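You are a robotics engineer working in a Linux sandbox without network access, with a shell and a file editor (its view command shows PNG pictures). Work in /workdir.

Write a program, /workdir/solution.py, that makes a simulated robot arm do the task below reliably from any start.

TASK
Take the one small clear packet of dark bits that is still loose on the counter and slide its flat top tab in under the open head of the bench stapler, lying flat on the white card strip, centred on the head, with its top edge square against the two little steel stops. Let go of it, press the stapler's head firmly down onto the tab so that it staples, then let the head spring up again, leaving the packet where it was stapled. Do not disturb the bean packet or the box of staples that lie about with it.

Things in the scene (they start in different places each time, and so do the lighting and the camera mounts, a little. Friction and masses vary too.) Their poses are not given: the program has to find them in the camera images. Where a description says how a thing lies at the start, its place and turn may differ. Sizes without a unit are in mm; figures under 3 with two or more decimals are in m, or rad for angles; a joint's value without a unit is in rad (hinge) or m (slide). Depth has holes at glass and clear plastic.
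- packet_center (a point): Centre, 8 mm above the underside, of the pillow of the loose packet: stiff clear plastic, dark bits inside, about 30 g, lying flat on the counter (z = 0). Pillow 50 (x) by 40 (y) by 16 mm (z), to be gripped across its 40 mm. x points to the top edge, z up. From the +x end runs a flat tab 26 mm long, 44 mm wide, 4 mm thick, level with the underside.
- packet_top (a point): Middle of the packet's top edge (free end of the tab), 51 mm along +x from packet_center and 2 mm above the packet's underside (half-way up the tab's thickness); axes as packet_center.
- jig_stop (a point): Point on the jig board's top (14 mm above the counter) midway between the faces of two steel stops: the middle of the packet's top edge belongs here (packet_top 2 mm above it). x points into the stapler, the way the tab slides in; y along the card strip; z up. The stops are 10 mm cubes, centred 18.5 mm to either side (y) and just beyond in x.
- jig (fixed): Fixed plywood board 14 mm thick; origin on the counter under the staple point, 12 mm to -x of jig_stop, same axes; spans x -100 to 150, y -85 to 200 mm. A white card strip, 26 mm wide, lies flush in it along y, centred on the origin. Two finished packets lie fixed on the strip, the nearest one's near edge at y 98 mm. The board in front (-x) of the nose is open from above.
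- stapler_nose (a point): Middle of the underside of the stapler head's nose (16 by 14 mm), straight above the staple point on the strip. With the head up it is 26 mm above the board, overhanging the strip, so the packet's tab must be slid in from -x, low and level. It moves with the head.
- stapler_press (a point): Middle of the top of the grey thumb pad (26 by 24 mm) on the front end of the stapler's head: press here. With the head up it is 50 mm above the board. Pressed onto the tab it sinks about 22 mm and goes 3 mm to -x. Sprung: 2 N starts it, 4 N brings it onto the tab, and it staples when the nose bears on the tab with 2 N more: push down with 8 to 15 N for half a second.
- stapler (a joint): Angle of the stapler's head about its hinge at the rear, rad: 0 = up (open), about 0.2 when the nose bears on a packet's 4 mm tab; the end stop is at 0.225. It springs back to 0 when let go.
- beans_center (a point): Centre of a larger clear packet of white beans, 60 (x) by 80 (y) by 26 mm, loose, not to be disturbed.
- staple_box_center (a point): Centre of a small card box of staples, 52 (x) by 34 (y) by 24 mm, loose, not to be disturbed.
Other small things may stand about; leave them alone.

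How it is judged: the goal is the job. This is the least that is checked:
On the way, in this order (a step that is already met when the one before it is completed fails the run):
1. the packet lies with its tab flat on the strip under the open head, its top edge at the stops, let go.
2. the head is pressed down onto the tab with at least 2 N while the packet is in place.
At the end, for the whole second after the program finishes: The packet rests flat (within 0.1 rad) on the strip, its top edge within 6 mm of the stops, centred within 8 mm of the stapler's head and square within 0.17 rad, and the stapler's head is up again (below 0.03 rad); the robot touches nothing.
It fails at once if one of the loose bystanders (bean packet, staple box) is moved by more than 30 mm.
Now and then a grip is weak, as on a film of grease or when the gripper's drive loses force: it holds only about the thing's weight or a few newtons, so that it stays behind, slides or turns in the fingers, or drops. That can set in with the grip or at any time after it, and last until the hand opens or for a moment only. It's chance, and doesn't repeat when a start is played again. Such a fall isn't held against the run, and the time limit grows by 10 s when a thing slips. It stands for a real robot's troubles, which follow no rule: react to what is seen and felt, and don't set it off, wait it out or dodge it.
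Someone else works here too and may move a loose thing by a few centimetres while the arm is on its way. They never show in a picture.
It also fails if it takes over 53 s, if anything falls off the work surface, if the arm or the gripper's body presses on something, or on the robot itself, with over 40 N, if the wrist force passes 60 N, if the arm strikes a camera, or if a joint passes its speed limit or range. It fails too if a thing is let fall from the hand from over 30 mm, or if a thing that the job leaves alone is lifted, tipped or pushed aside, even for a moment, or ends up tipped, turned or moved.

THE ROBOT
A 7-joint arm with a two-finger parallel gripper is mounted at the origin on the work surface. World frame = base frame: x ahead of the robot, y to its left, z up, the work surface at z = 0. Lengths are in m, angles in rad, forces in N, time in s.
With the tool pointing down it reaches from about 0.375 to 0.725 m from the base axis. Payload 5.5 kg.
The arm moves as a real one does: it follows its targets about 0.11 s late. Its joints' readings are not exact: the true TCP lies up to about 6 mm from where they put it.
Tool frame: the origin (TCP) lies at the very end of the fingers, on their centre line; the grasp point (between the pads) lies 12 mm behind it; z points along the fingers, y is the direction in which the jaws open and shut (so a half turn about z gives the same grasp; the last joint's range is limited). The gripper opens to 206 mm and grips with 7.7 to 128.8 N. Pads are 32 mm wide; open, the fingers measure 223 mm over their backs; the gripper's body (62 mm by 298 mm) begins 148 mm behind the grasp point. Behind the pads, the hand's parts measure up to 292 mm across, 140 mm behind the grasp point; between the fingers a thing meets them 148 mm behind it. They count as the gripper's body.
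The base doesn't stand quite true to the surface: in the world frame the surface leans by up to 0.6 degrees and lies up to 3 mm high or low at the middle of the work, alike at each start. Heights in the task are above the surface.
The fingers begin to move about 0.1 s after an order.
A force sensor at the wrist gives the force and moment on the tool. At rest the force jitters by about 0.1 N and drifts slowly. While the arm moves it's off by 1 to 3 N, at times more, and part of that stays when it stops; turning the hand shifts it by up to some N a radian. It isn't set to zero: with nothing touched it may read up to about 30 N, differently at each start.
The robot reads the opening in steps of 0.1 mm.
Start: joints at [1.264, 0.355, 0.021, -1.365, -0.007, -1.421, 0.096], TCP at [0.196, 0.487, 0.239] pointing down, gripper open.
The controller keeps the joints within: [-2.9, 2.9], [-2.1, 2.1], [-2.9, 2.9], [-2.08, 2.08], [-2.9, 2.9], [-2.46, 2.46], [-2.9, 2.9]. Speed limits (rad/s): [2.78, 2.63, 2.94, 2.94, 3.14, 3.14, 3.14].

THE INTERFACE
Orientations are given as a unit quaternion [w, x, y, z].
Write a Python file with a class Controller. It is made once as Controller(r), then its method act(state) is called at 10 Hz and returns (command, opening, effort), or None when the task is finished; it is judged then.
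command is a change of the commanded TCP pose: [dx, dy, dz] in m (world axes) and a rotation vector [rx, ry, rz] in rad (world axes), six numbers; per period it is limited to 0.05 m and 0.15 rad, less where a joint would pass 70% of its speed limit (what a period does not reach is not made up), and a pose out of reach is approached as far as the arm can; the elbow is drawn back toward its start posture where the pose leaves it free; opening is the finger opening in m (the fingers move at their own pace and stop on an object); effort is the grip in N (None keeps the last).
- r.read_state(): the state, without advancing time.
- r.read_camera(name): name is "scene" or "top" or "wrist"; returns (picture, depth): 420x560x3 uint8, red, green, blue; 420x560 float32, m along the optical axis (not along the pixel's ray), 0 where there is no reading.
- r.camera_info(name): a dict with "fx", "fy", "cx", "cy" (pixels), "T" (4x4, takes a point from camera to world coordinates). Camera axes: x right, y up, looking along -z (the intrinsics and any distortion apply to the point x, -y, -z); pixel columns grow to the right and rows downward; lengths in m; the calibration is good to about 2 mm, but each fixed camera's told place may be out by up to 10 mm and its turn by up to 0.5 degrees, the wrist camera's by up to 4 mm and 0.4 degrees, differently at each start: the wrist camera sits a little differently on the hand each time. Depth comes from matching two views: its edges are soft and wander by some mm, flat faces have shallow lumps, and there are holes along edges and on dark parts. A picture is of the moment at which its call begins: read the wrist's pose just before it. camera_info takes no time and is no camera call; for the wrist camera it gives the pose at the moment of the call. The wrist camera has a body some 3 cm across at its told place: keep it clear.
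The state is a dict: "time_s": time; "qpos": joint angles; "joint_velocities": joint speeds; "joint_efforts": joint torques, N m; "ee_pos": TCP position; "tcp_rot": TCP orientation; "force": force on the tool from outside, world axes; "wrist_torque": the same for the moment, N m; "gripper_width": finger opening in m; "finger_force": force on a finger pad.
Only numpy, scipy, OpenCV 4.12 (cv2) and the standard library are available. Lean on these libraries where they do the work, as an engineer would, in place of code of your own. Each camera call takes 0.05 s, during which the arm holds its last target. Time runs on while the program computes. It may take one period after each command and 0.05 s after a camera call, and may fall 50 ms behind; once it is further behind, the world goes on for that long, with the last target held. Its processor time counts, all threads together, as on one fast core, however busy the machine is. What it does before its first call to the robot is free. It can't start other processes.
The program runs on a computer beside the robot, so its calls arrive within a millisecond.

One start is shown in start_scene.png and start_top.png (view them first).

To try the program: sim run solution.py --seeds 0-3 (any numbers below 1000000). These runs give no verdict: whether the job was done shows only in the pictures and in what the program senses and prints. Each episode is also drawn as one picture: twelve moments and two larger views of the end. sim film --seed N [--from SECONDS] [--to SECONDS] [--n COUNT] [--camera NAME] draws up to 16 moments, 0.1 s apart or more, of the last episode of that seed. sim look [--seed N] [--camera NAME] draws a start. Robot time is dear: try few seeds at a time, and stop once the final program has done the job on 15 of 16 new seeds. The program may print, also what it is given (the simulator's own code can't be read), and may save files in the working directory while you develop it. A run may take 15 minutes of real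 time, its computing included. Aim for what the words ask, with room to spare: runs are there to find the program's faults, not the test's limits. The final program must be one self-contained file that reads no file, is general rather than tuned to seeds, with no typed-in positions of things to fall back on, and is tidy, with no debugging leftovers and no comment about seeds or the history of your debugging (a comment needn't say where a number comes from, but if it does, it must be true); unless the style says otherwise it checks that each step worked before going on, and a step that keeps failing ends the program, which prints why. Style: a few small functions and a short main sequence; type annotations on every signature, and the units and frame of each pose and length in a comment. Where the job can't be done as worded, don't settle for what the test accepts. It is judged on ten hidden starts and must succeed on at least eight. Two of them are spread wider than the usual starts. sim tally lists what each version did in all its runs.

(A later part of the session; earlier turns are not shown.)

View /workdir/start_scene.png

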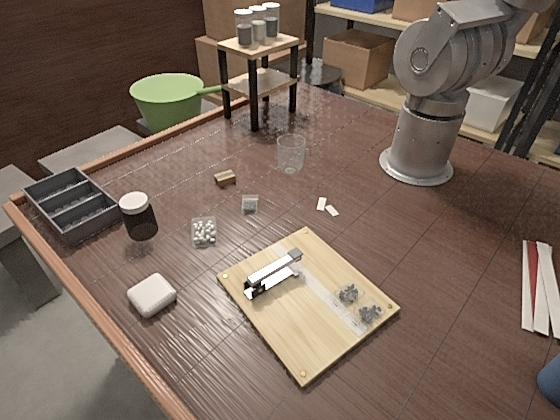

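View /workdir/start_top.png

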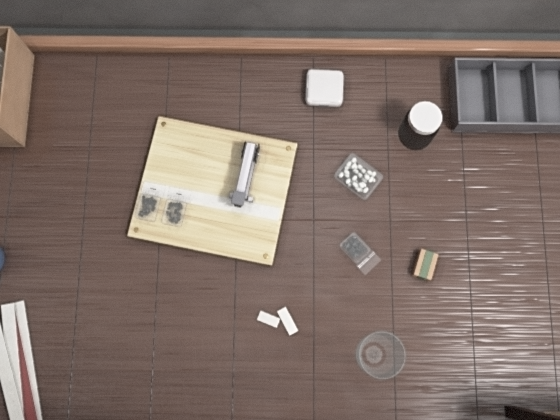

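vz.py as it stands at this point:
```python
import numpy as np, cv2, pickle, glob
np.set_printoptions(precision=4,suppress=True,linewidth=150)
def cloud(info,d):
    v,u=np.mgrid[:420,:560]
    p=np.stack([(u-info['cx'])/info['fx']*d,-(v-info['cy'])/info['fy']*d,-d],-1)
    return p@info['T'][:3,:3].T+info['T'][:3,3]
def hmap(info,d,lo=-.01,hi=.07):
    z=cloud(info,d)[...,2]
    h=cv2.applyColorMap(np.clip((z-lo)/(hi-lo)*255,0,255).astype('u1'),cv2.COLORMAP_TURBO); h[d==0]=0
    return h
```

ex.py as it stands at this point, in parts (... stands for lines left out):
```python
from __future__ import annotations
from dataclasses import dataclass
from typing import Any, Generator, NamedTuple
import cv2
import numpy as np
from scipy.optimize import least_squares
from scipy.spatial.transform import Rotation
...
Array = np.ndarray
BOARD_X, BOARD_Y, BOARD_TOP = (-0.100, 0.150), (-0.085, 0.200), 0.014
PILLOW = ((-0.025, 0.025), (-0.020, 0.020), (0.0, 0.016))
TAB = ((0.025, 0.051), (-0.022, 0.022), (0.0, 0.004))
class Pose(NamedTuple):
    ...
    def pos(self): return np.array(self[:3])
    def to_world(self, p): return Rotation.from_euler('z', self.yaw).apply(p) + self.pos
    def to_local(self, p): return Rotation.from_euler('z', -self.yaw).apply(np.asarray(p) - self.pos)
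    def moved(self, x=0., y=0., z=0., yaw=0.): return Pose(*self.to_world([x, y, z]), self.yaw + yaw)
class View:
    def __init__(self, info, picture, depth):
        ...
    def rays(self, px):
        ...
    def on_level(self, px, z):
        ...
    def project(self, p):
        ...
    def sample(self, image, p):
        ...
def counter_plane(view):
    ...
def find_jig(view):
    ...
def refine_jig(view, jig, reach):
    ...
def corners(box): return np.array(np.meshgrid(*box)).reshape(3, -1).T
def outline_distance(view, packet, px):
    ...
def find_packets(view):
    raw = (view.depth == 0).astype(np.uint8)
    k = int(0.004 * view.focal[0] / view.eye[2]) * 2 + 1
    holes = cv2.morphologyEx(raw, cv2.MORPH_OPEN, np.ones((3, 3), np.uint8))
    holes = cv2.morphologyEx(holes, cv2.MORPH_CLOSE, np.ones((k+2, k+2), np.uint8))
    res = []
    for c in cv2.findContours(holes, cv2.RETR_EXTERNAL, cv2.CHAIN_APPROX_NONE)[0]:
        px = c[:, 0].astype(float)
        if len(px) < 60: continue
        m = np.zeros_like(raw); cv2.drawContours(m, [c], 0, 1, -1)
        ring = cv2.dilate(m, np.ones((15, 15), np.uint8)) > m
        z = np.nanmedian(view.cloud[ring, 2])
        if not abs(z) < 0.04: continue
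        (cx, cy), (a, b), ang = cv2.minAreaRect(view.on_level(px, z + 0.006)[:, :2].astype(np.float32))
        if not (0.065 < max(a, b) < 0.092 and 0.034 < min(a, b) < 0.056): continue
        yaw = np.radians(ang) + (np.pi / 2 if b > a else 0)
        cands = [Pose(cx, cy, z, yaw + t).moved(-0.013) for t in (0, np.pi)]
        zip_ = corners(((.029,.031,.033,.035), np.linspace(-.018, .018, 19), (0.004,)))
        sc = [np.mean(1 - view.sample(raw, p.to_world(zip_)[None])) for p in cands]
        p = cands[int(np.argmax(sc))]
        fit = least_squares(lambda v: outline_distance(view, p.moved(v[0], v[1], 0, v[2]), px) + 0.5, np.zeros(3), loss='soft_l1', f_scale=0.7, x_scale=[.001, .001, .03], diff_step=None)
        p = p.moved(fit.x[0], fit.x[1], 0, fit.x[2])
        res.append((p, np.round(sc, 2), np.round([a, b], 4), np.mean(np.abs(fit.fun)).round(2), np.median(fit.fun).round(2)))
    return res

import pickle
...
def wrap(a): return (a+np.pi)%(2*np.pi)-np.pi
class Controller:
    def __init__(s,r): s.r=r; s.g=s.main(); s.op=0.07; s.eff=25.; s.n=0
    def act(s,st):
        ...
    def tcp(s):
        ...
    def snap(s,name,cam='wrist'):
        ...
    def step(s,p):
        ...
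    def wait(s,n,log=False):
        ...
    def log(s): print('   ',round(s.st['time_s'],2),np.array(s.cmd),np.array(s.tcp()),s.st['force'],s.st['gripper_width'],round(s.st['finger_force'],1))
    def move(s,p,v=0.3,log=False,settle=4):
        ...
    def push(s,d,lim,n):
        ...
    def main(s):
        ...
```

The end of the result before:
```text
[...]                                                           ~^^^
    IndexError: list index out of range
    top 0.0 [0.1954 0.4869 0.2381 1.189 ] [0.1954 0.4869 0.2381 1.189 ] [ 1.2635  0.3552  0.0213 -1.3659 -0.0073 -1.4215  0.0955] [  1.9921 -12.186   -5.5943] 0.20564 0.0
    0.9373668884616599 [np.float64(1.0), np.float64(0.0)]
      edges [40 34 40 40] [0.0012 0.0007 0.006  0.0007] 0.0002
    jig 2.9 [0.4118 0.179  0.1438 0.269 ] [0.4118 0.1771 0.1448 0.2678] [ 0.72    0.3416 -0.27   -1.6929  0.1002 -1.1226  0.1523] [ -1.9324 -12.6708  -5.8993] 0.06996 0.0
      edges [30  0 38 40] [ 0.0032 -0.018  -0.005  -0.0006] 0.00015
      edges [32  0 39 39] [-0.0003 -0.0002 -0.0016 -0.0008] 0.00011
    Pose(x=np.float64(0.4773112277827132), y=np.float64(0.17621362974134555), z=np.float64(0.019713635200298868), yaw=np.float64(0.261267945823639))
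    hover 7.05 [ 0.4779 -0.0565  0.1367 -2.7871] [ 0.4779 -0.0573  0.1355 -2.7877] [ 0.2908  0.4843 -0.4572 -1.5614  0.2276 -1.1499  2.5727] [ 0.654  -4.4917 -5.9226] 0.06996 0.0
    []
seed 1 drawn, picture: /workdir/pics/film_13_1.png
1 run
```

```bash
cd /workdir; cat > show.py <<'E'
from vz import *
import sys
fs=sorted(glob.glob(sys.argv[1])); T=[]
for f in fs:
    (i,im,dp),st=pickle.load(open(f,'rb'))[:2]
    a=im[...,::-1].copy(); cv2.putText(a,f[5:],(5,400),0,.6,(0,255,0),2)
    T.append(np.vstack([a,hmap(i,dp)]))
while len(T)%3: T.append(T[0]*0)
cv2.imwrite(sys.argv[2],np.vstack([np.hstack(T[k:k+3]) for k in range(0,len(T),3)]))
E
python3 show.py 'data/e_*' m.png
```

View /workdir/m.png

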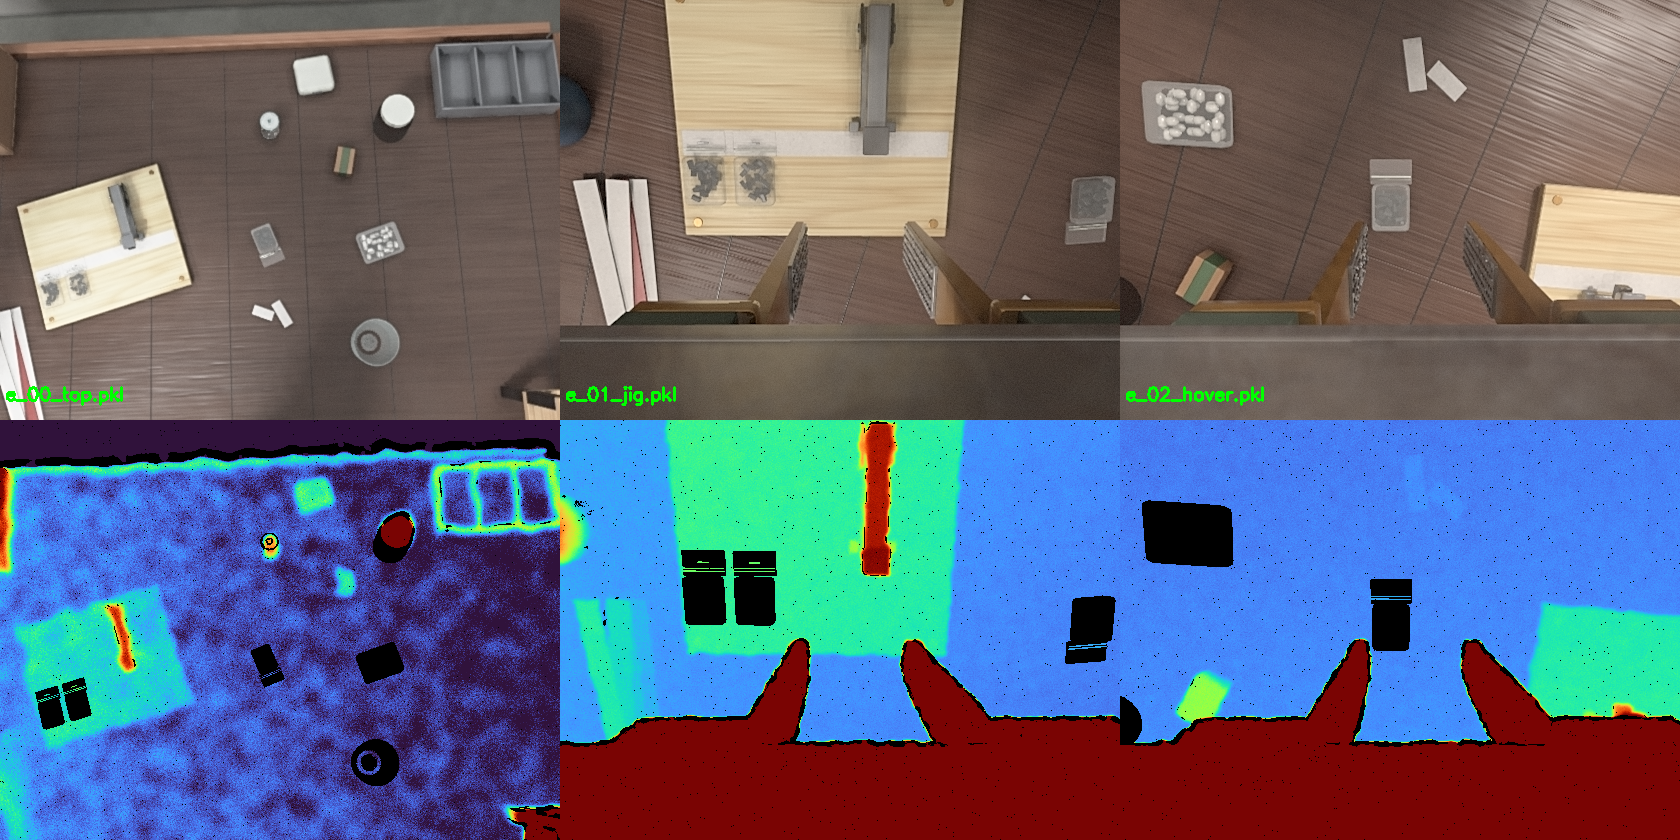

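```bash
cd /workdir; sed -i 's/holes = cv2.morphologyEx(raw, cv2.MORPH_OPEN, np.ones((3, 3), np.uint8))/holes = cv2.morphologyEx(raw, cv2.MORPH_OPEN, np.ones((k+2 if k>5 else 3,)*2, np.uint8))/' ex.py; rm data/e_*; sim run ex.py --seeds 1; python3 show.py 'data/e_0[3-8]*' m.png;  python3 show.py 'data/e_[01][9012345]_[nirupe]*' m2.png
```

```text
seed 1: ran (32.2 s, 0.2 s of it while the program computed)
  peaks (forces smoothed over 0.04 s; joint_speed as a share of its limit): {'wrist_N': 42.99, 'joint_speed': 0.32}
  printed:
    top 0.0 [0.1954 0.4869 0.2381 1.189 ] [0.1954 0.4869 0.2381 1.189 ] [ 1.2635  0.3552  0.0213 -1.3659 -0.0073 -1.4215  0.0955] [  1.9921 -12.186   -5.5943] 0.20564 0.0
    0.9373668884616599 [np.float64(1.0), np.float64(0.0)]
      edges [40 34 40 40] [0.0012 0.0007 0.006  0.0007] 0.0002
    jig 2.75 [0.4118 0.179  0.1438 0.269 ] [0.4118 0.1771 0.1448 0.2678] [ 0.72    0.3416 -0.27   -1.6929  0.1002 -1.1226  0.1523] [ -1.7423 -12.8826  -5.4529] 0.06996 0.0
      edges [31  0 38 40] [ 0.0032 -0.018  -0.005  -0.0006] 0.00016
      edges [32  0 39 39] [-0.0003 -0.0002 -0.0015 -0.0008] 0.00012
    Pose(x=np.float64(0.4773270609433757), y=np.float64(0.17623346068464066), z=np.float64(0.019720511946981156), yaw=np.float64(0.2612280016509453))
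    hover 6.9 [ 0.4779 -0.0565  0.1367 -2.7871] [ 0.4779 -0.0573  0.1355 -2.7877] [ 0.2908  0.4843 -0.4572 -1.5614  0.2276 -1.1499  2.5727] [ 0.2211 -4.5228 -5.893 ] 0.06996 0.0
    [(Pose(x=np.float64(0.4888592151844365), y=np.float64(-0.0750614163274521), z=np.float64(0.0037606853648944893), yaw=np.float64(3.4901051484532153)), array([0.  , 0.29], dtype=float32), array([0.0774, 0.0433]), np.float64(0.55), np.float64(-0.34))]
    low 7.85 [ 0.4902 -0.0739  0.0445 -2.7917] [ 0.4889 -0.0751  0.0438 -2.7931] [ 0.1625  0.5734 -0.3214 -1.6727  0.216  -0.9293  2.5512] [ 0.2737 -4.1928 -5.3823] 0.06996 0.0
    [(Pose(x=np.float64(0.4888883021565738), y=np.float64(-0.0752743568841994), z=np.float64(0.0034675743292751915), yaw=np.float64(3.4837648512785973)), array([0.  , 0.28], dtype=float32), array([0.0776, 0.0429]), np.float64(0.96), np.float64(-0.75))]
    lower 8.6 [ 0.4885 -0.0751  0.0143 -2.7932] [ 0.4889 -0.0751  0.0158 -2.7931] [ 0.1198  0.5963 -0.2585 -1.7179  0.1897 -0.8553  2.5718] [ 0.1605 -3.9756 -5.9727] 0.06996 0.0
    [(Pose(x=np.float64(0.4890857149116494), y=np.float64(-0.07511207139258924), z=np.float64(0.003538502842129254), yaw=np.float64(3.489054022358906)), array([0.  , 0.35], dtype=float32), array([0.0782, 0.0431]), np.float64(1.08), np.float64(-0.86))]
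        8.75 [ 0.4889 -0.0751  0.0148 -2.7931] [ 0.4893 -0.0746  0.0155 -2.7927] [ 0.3519 -4.3488 -5.3014] 0.06996 0.0
        8.85 [ 0.4889 -0.0751  0.0138 -2.7931] [ 0.4893 -0.0749  0.0152 -2.7932] [ 0.3456 -4.805  -5.3663] 0.06996 0.0
        8.95 [ 0.4889 -0.0751  0.0128 -2.7931] [ 0.489  -0.0747  0.0141 -2.793 ] [ 0.0343 -4.458  -5.7761] 0.06996 0.0
        9.05 [ 0.4889 -0.0751  0.0118 -2.7931] [ 0.4889 -0.0746  0.013  -2.793 ] [ 0.4893 -4.4836 -5.7776] 0.06996 0.0
        9.15 [ 0.4889 -0.0751  0.0108 -2.7931] [ 0.4889 -0.0747  0.012  -2.7931] [ 0.3581 -4.4843 -5.3847] 0.06996 0.0
        9.25 [ 0.4889 -0.0751  0.0098 -2.7931] [ 0.489  -0.0748  0.0111 -2.7932] [ 0.6134 -4.3912 -5.3154] 0.06996 0.0
        9.35 [ 0.4889 -0.0751  0.0088 -2.7931] [ 0.489  -0.0747  0.0102 -2.7932] [ 0.1288 -4.7024 -5.4923] 0.06996 0.0
        9.45 [ 0.4889 -0.0751  0.0078 -2.7931] [ 0.489  -0.0747  0.0092 -2.7931] [ 0.1019 -4.2823 -5.4871] 0.06996 0.0
        9.55 [ 0.4889 -0.0751  0.0068 -2.7931] [ 0.489  -0.0747  0.0082 -2.7931] [ 0.4675 -4.2284 -5.4322] 0.06996 0.0
        9.65 [ 0.4889 -0.0751  0.0058 -2.7931] [ 0.489  -0.0747  0.0072 -2.7931] [ 0.4137 -4.6798 -5.482 ] 0.06996 0.0
        9.75 [ 0.4889 -0.0751  0.0048 -2.7931] [ 0.489  -0.0747  0.0062 -2.7931] [ 0.353  -4.4369 -5.0811] 0.06996 0.0
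        9.85 [ 0.4889 -0.0751  0.0038 -2.7931] [ 0.4891 -0.0747  0.0053 -2.7931] [ 0.197  -4.5266 -5.2082] 0.06996 0.0
        9.95 [ 0.4889 -0.0751  0.0028 -2.7931] [ 0.4892 -0.0747  0.0044 -2.7931] [ 0.1055 -4.4759 -5.6202] 0.06996 0.0
        10.05 [ 0.4889 -0.0751  0.0018 -2.7931] [ 0.4892 -0.0747  0.0035 -2.793 ] [-1.9259 -3.425  12.8915] 0.06996 9.1
        10.15 [ 0.4889 -0.0751  0.0018 -2.7931] [ 0.4893 -0.0747  0.0034 -2.7928] [-10.1378  -0.1577  36.4824] 0.070066 20.9
        10.25 [ 0.4889 -0.0751  0.0018 -2.7931] [ 0.4893 -0.0747  0.0034 -2.7928] [-6.1078 -1.3274 33.4539] 0.070066 19.4
        10.35 [ 0.4889 -0.0751  0.0018 -2.7931] [ 0.4893 -0.0747  0.0035 -2.7928] [-6.1284 -1.383  34.0949] 0.070066 19.8
        10.45 [ 0.4889 -0.0751  0.0018 -2.7931] [ 0.4893 -0.0747  0.0035 -2.7928] [-5.9278 -1.198  33.6875] 0.070066 19.6
    h 0.0016898206697438817
        11.25 [ 0.4893 -0.0747  0.0055 -2.7928] [ 0.4899 -0.0744  0.0058 -2.7929] [ 0.474  -4.4513 -5.4658] 0.06996 0.0
        11.35 [ 0.4893 -0.0747  0.0055 -2.7928] [ 0.4897 -0.0744  0.0058 -2.7929] [ 0.4401 -4.3674 -5.8138] 0.054166 0.0
        11.45 [ 0.4893 -0.0747  0.0055 -2.7928] [ 0.4896 -0.0744  0.0059 -2.7929] [ 0.4564 -4.5954 -5.9908] 0.039856 25.0
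        11.55 [ 0.4893 -0.0747  0.0055 -2.7928] [ 0.4896 -0.0743  0.0059 -2.7929] [ 0.4839 -4.5892 -5.8276] 0.039856 25.0
        11.65 [ 0.4893 -0.0747  0.0055 -2.7928] [ 0.4894 -0.0743  0.0059 -2.7929] [ 0.4217 -4.6416 -5.9311] 0.039856 25.0
        11.75 [ 0.4893 -0.0747  0.0055 -2.7928] [ 0.4893 -0.0743  0.0059 -2.7929] [ 0.4793 -4.5301 -5.858 ] 0.039856 25.0
        11.85 [ 0.4893 -0.0747  0.0055 -2.7928] [ 0.4892 -0.0743  0.0059 -2.7929] [ 0.3552 -4.6521 -5.85  ] 0.039856 25.0
        11.95 [ 0.4893 -0.0747  0.0055 -2.7928] [ 0.4891 -0.0743  0.0059 -2.7929] [ 0.3635 -4.6953 -5.9142] 0.039856 25.0
        12.05 [ 0.4893 -0.0747  0.0055 -2.7928] [ 0.4891 -0.0743  0.0059 -2.7929] [ 0.4358 -4.6607 -5.9222] 0.039856 25.0
        12.15 [ 0.4893 -0.0747  0.0055 -2.7928] [ 0.489  -0.0743  0.0059 -2.7929] [ 0.3894 -4.5717 -6.0561] 0.039856 25.0
    grip 12.15 [ 0.489  -0.0743  0.0059 -2.7929] [ 0.4893 -0.0747  0.0055 -2.7928] [ 0.041   0.567  -0.1386 -1.7663  0.102  -0.8163  2.6467] [ 0.3894 -4.5717 -6.0561] 0.039856 24.99380350112915
    lift 13.2 [ 0.4895 -0.0753  0.107  -2.7947] [ 0.4893 -0.0747  0.1055 -2.7928] [ 0.0399  0.4277 -0.1359 -1.6576  0.0641 -1.0585  2.6795] [ 0.256  -4.7224 -5.611 ] 0.039856 24.99396175146103
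    over 17.35 [0.405  0.157  0.1202 0.2616] [0.4049 0.1569 0.1197 0.2612] [ 0.3407  0.2217  0.166  -1.8916 -0.0429 -1.0315  0.2632] [ -1.7578 -12.9672  -6.335 ] 0.039856 24.993925988674164
      edges [29  0 36 36] [ 0.0003 -0.0003 -0.0005 -0.0007] 5e-05
    Pose(x=np.float64(0.4776600085028415), y=np.float64(0.17601717870772093), z=np.float64(0.019767470146783456), yaw=np.float64(0.26072038103797396))
    front 18.3 [0.4046 0.1564 0.0297 0.2623] [0.4049 0.1569 0.0294 0.2612] [ 0.4251  0.3715  0.0671 -1.9883 -0.0359 -0.7846  0.2508] [ -1.4565 -12.5012  -5.9447] 0.039856 24.994051158428192
        18.45 [0.4049 0.1569 0.0284 0.2612] [0.4058 0.1571 0.0307 0.2616] [ -1.9628 -12.7684  -5.707 ] 0.039856 25.0
        18.55 [0.4049 0.1569 0.0274 0.2612] [0.4061 0.1577 0.0306 0.2617] [ -1.9418 -12.7027  -5.3829] 0.039856 25.0
        18.65 [0.4049 0.1569 0.0264 0.2612] [0.4059 0.1575 0.0294 0.2613] [ -1.7988 -12.8194  -5.951 ] 0.039856 25.0
        18.75 [0.4049 0.1569 0.0254 0.2612] [0.4055 0.1572 0.0276 0.2611] [ -1.7964 -13.0972  -5.3694] 0.039856 25.0
        18.85 [0.4049 0.1569 0.0244 0.2612] [0.4051 0.1572 0.026  0.2612] [ -1.4365 -12.4935  -5.7313] 0.039856 25.0
        18.95 [0.4049 0.1569 0.0234 0.2612] [0.405  0.1572 0.0249 0.2613] [ -1.4938 -12.8695  -6.0437] 0.039856 25.0
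        19.05 [0.4049 0.1569 0.0224 0.2612] [0.405  0.1573 0.0239 0.2613] [ -1.7182 -12.7869  -5.9929] 0.039856 25.0
        19.15 [0.4049 0.1569 0.0214 0.2612] [0.4051 0.1572 0.0229 0.2612] [ -1.7073 -13.3528  -6.2862] 0.039856 25.0
        19.25 [0.4049 0.1569 0.0204 0.2612] [0.4051 0.1572 0.0219 0.2612] [ -1.3678 -13.1464  -5.4632] 0.039856 25.0
        19.35 [0.4049 0.1569 0.0194 0.2612] [0.4051 0.1571 0.0209 0.2611] [ -2.9416 -13.5308  -0.8953] 0.039856 25.0
        19.45 [0.4049 0.1569 0.0194 0.2612] [0.4051 0.1571 0.0203 0.2611] [ -4.8945 -13.9352  11.6778] 0.039856 25.0
        19.55 [0.4049 0.1569 0.0194 0.2612] [0.4051 0.1571 0.0203 0.261 ] [ -8.1203 -13.986   17.7596] 0.039856 25.0
        19.65 [0.4049 0.1569 0.0194 0.2612] [0.4051 0.1571 0.0203 0.261 ] [ -7.3491 -14.156   15.3096] 0.039856 25.0
        19.75 [0.4049 0.1569 0.0194 0.2612] [0.4051 0.1571 0.0203 0.261 ] [ -9.8017 -14.7016  19.6397] 0.039856 25.0
    near 21.65 [0.4324 0.1624 0.0223 0.2568] [0.4319 0.1641 0.0218 0.2612] [ 0.5024  0.4613 -0.0562 -1.8784  0.0348 -0.8029  0.1711] [ -1.645  -12.9493  -5.724 ] 0.039856 24.995550513267517
        21.8 [0.4329 0.1644 0.0218 0.2612] [0.4327 0.1629 0.0222 0.2578] [ -1.667  -12.7074  -5.5839] 0.039856 25.0
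        21.9 [0.4339 0.1646 0.0218 0.2612] [0.4331 0.1639 0.0222 0.2595] [ -2.2805 -12.9803  -5.689 ] 0.039856 25.0
        22.0 [0.4348 0.1649 0.0218 0.2612] [0.4342 0.1647 0.0222 0.2605] [ -1.911  -12.8219  -6.0414] 0.039856 25.0
        22.1 [0.4358 0.1651 0.0218 0.2612] [0.4352 0.1652 0.0222 0.261 ] [ -1.5715 -12.6061  -5.7911] 0.039856 25.0
        22.2 [0.4368 0.1654 0.0218 0.2612] [0.436  0.1655 0.0222 0.2611] [ -1.7404 -12.861   -5.6414] 0.039856 25.0
        22.3 [0.4377 0.1656 0.0218 0.2612] [0.4369 0.1657 0.0222 0.2612] [ -1.5417 -12.8539  -5.652 ] 0.039856 25.0
        22.4 [0.4387 0.1659 0.0218 0.2612] [0.4379 0.166  0.0222 0.2612] [ -1.8783 -12.634   -5.8166] 0.039856 25.0
        22.5 [0.4397 0.1662 0.0218 0.2612] [0.4389 0.1663 0.0222 0.2612] [ -2.0613 -13.0093  -5.6469] 0.039856 25.0
        22.6 [0.4406 0.1664 0.0218 0.2612] [0.4398 0.1665 0.0222 0.2611] [ -4.1326 -12.6165  -4.4218] 0.039856 25.0
        22.7 [0.4416 0.1667 0.0218 0.2612] [0.4398 0.1665 0.022  0.2609] [ -6.9824 -13.797   -3.9421] 0.039856 25.0
        22.8 [0.4416 0.1667 0.0218 0.2612] [0.4399 0.1664 0.0218 0.2607] [ -9.3898 -13.8236  -3.9823] 0.039856 25.0
        22.9 [0.4416 0.1667 0.0218 0.2612] [0.4399 0.1663 0.0217 0.2606] [ -8.8002 -14.0598  -4.1979] 0.039856 25.0
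        23.0 [0.4416 0.1667 0.0218 0.2612] [0.4399 0.1663 0.0217 0.2607] [ -8.2373 -14.1059  -4.9883] 0.039856 25.0
        23.1 [0.4416 0.1667 0.0218 0.2612] [0.4399 0.1663 0.0217 0.2607] [ -8.1312 -14.1833  -5.648 ] 0.039856 25.0
    in 23.1 [0.4399 0.1663 0.0217 0.2607] [0.4416 0.1667 0.0218 0.2612] [ 0.5118  0.4828 -0.0696 -1.8451  0.0448 -0.8187  0.1586] [ -8.1312 -14.1833  -5.648 ] 0.039856 24.995822310447693
        23.25 [0.4416 0.1667 0.0218 0.2612] [0.4399 0.1664 0.0217 0.2607] [ -8.5297 -14.4254  -5.0128] 0.039856 25.0
        23.35 [0.4416 0.1667 0.0218 0.2612] [0.4409 0.1666 0.0221 0.2613] [ -2.11   -12.9864  -5.0841] 0.054272 0.0
        23.45 [0.4416 0.1667 0.0218 0.2612] [0.4416 0.1668 0.0224 0.2614] [ -1.6837 -12.5846  -5.2999] 0.059254 0.0
        23.55 [0.4416 0.1667 0.0218 0.2612] [0.4415 0.1669 0.0224 0.2611] [ -1.7217 -12.7422  -5.3274] 0.05989 0.0
        23.65 [0.4416 0.1667 0.0218 0.2612] [0.4413 0.1668 0.0223 0.2612] [ -2.0421 -12.8325  -5.5029] 0.059996 0.0
        23.75 [0.4416 0.1667 0.0218 0.2612] [0.4412 0.1668 0.0222 0.2612] [ -1.7576 -12.762   -5.4717] 0.059996 0.0
    rel 23.75 [0.4412 0.1668 0.0222 0.2612] [0.4416 0.1667 0.0218 0.2612] [ 0.5157  0.4841 -0.0751 -1.842   0.048  -0.8186  0.1552] [ -1.7576 -12.762   -5.4717] 0.059996 0.0
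    up 24.6 [0.4423 0.168  0.0921 0.261 ] [0.4416 0.1667 0.0918 0.2612] [ 0.5213  0.3877 -0.0808 -1.7582  0.0379 -0.9958  0.1648] [ -1.9952 -12.8672  -5.7533] 0.059996 0.0
    pad 25.75 [0.4773 0.1764 0.085  0.2612] [0.4773 0.1762 0.0847 0.2612] [ 0.4856  0.4578 -0.0558 -1.6663  0.0289 -1.0187  0.1591] [ -1.6208 -12.7354  -5.6658] 0.000424 0.0
        26.6 [0.4773 0.1762 0.0737 0.2612] [0.477  0.1763 0.0751 0.2621] [ -1.737  -12.6108  -5.517 ] 0.000424 0.0
        26.7 [0.4773 0.1762 0.0727 0.2612] [0.4778 0.1764 0.0745 0.2617] [ -1.9891 -12.9799  -5.4501] 0.000424 0.0
        26.8 [0.4773 0.1762 0.0717 0.2612] [0.4785 0.1766 0.0737 0.2616] [ -2.0611 -13.1579  -5.2849] 0.000424 0.0
        26.9 [0.4773 0.1762 0.0707 0.2612] [0.4788 0.1767 0.0727 0.2616] [ -1.7834 -12.5614  -4.7148] 0.000424 0.0
        27.0 [0.4773 0.1762 0.0697 0.2612] [0.4783 0.1764 0.0714 0.2616] [ -1.659  -12.891   -5.0824] 0.000424 0.0
        27.1 [0.4773 0.1762 0.0687 0.2612] [0.4779 0.1762 0.0702 0.2618] [ -1.9464 -13.0233  -5.3999] 0.000424 0.0
        27.2 [0.4773 0.1762 0.0677 0.2612] [0.4778 0.1761 0.0692 0.2617] [ -1.6491 -12.9656  -5.3356] 0.000424 0.0
        27.3 [0.4773 0.1762 0.0667 0.2612] [0.4778 0.176  0.0683 0.262 ] [ -2.8541 -12.8832  -3.4089] 0.000424 1.0
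        27.4 [0.4773 0.1762 0.0657 0.2612] [0.4777 0.1761 0.0673 0.2617] [ -2.2739 -13.7164  -3.2716] 0.000424 1.1
        27.5 [0.4773 0.1762 0.0647 0.2612] [0.4776 0.1763 0.0662 0.2613] [ -2.8289 -14.0506  -2.9392] 0.000424 1.2
        27.6 [0.4773 0.1762 0.0637 0.2612] [0.4775 0.1764 0.0652 0.2613] [ -2.761  -13.768   -2.9179] 0.000424 1.3
        27.7 [0.4773 0.1762 0.0627 0.2612] [0.4774 0.1764 0.0641 0.2612] [ -3.1684 -13.8409  -2.6023] 0.000424 1.4
        27.8 [0.4773 0.1762 0.0617 0.2612] [0.4774 0.1765 0.0631 0.2612] [ -3.7666 -13.8833  -2.5627] 0.000424 1.5
        27.9 [0.4773 0.1762 0.0607 0.2612] [0.4774 0.1765 0.0621 0.2611] [ -3.6087 -13.6518  -2.3943] 0.000424 1.6
        28.0 [0.4773 0.1762 0.0597 0.2612] [0.4774 0.1765 0.0611 0.2611] [ -3.8247 -13.7453  -2.1148] 0.000424 1.7
        28.1 [0.4773 0.1762 0.0587 0.2612] [0.4774 0.1765 0.0601 0.2611] [ -3.6486 -13.3936  -1.8172] 0.000424 1.8
        28.2 [0.4773 0.1762 0.0577 0.2612] [0.4774 0.1766 0.0591 0.2611] [ -4.1524 -13.3637  -1.8742] 0.000424 1.9
        28.3 [0.4773 0.1762 0.0567 0.2612] [0.4774 0.1766 0.0581 0.2611] [ -4.1213 -13.8424  -1.8192] 0.000424 2.0
        28.4 [0.4773 0.1762 0.0557 0.2612] [0.4774 0.1766 0.0571 0.2612] [ -4.3523 -13.9333  -1.6894] 0.000424 2.1
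        28.5 [0.4773 0.1762 0.0547 0.2612] [0.4774 0.1766 0.0561 0.2612] [ -4.1929 -13.8361  -1.0413] 0.000424 2.2
        28.6 [0.4773 0.1762 0.0537 0.2612] [0.4774 0.1766 0.0551 0.2612] [ -4.8778 -14.2265  -1.0529] 0.000424 2.4
        28.7 [0.4773 0.1762 0.0527 0.2612] [0.4774 0.1766 0.0541 0.2612] [ -5.1795 -14.2429  -1.3126] 0.000424 2.5
        28.8 [0.4773 0.1762 0.0517 0.2612] [0.4774 0.1766 0.0531 0.2612] [ -5.1861 -13.8197  -0.7338] 0.000424 2.6
        28.9 [0.4773 0.1762 0.0507 0.2612] [0.4774 0.1766 0.0521 0.2612] [ -5.3806 -14.2045  -0.7675] 0.000424 2.7
        29.0 [0.4773 0.1762 0.0497 0.2612] [0.4773 0.1766 0.0511 0.2612] [ -5.5902 -14.1524  -0.4303] 0.000424 2.8
        29.1 [0.4773 0.1762 0.0487 0.2612] [0.4773 0.1766 0.0503 0.2614] [-10.1964 -14.3007  20.5034] 0.000424 13.7
        29.2 [0.4773 0.1762 0.0487 0.2612] [0.4773 0.1766 0.0501 0.2615] [-13.4842 -14.8042  29.4964] 0.000424 18.3
        29.3 [0.4773 0.1762 0.0487 0.2612] [0.4773 0.1766 0.0501 0.2616] [-13.9114 -14.9148  29.9886] 0.000424 18.6
        29.4 [0.4773 0.1762 0.0487 0.2612] [0.4773 0.1766 0.0501 0.2616] [-13.9903 -14.9024  30.095 ] 0.000424 18.7
        29.5 [0.4773 0.1762 0.0487 0.2612] [0.4773 0.1766 0.0501 0.2617] [-13.9851 -14.9304  30.1477] 0.000424 18.7
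    pressed 29.5 [0.4773 0.1766 0.0501 0.2617] [0.4773 0.1762 0.0487 0.2612] [ 0.4845  0.5013 -0.0545 -1.7084  0.0329 -0.9332  0.1554] [-13.9851 -14.9304  30.1477] 0.000424 18.689924615900964
    end 30.85 [0.4774 0.1767 0.1    0.2612] [0.4773 0.1762 0.0997 0.2612] [ 0.483   0.4399 -0.0519 -1.6471  0.0256 -1.0553  0.1623] [ -1.7824 -12.9211  -5.4967] 0.000424 0.0
seed 1 drawn, picture: /workdir/pics/film_14_1.png
1 run
```

View /workdir/m.png

View /workdir/m2.png

View /workdir/pics/film_14_1.png

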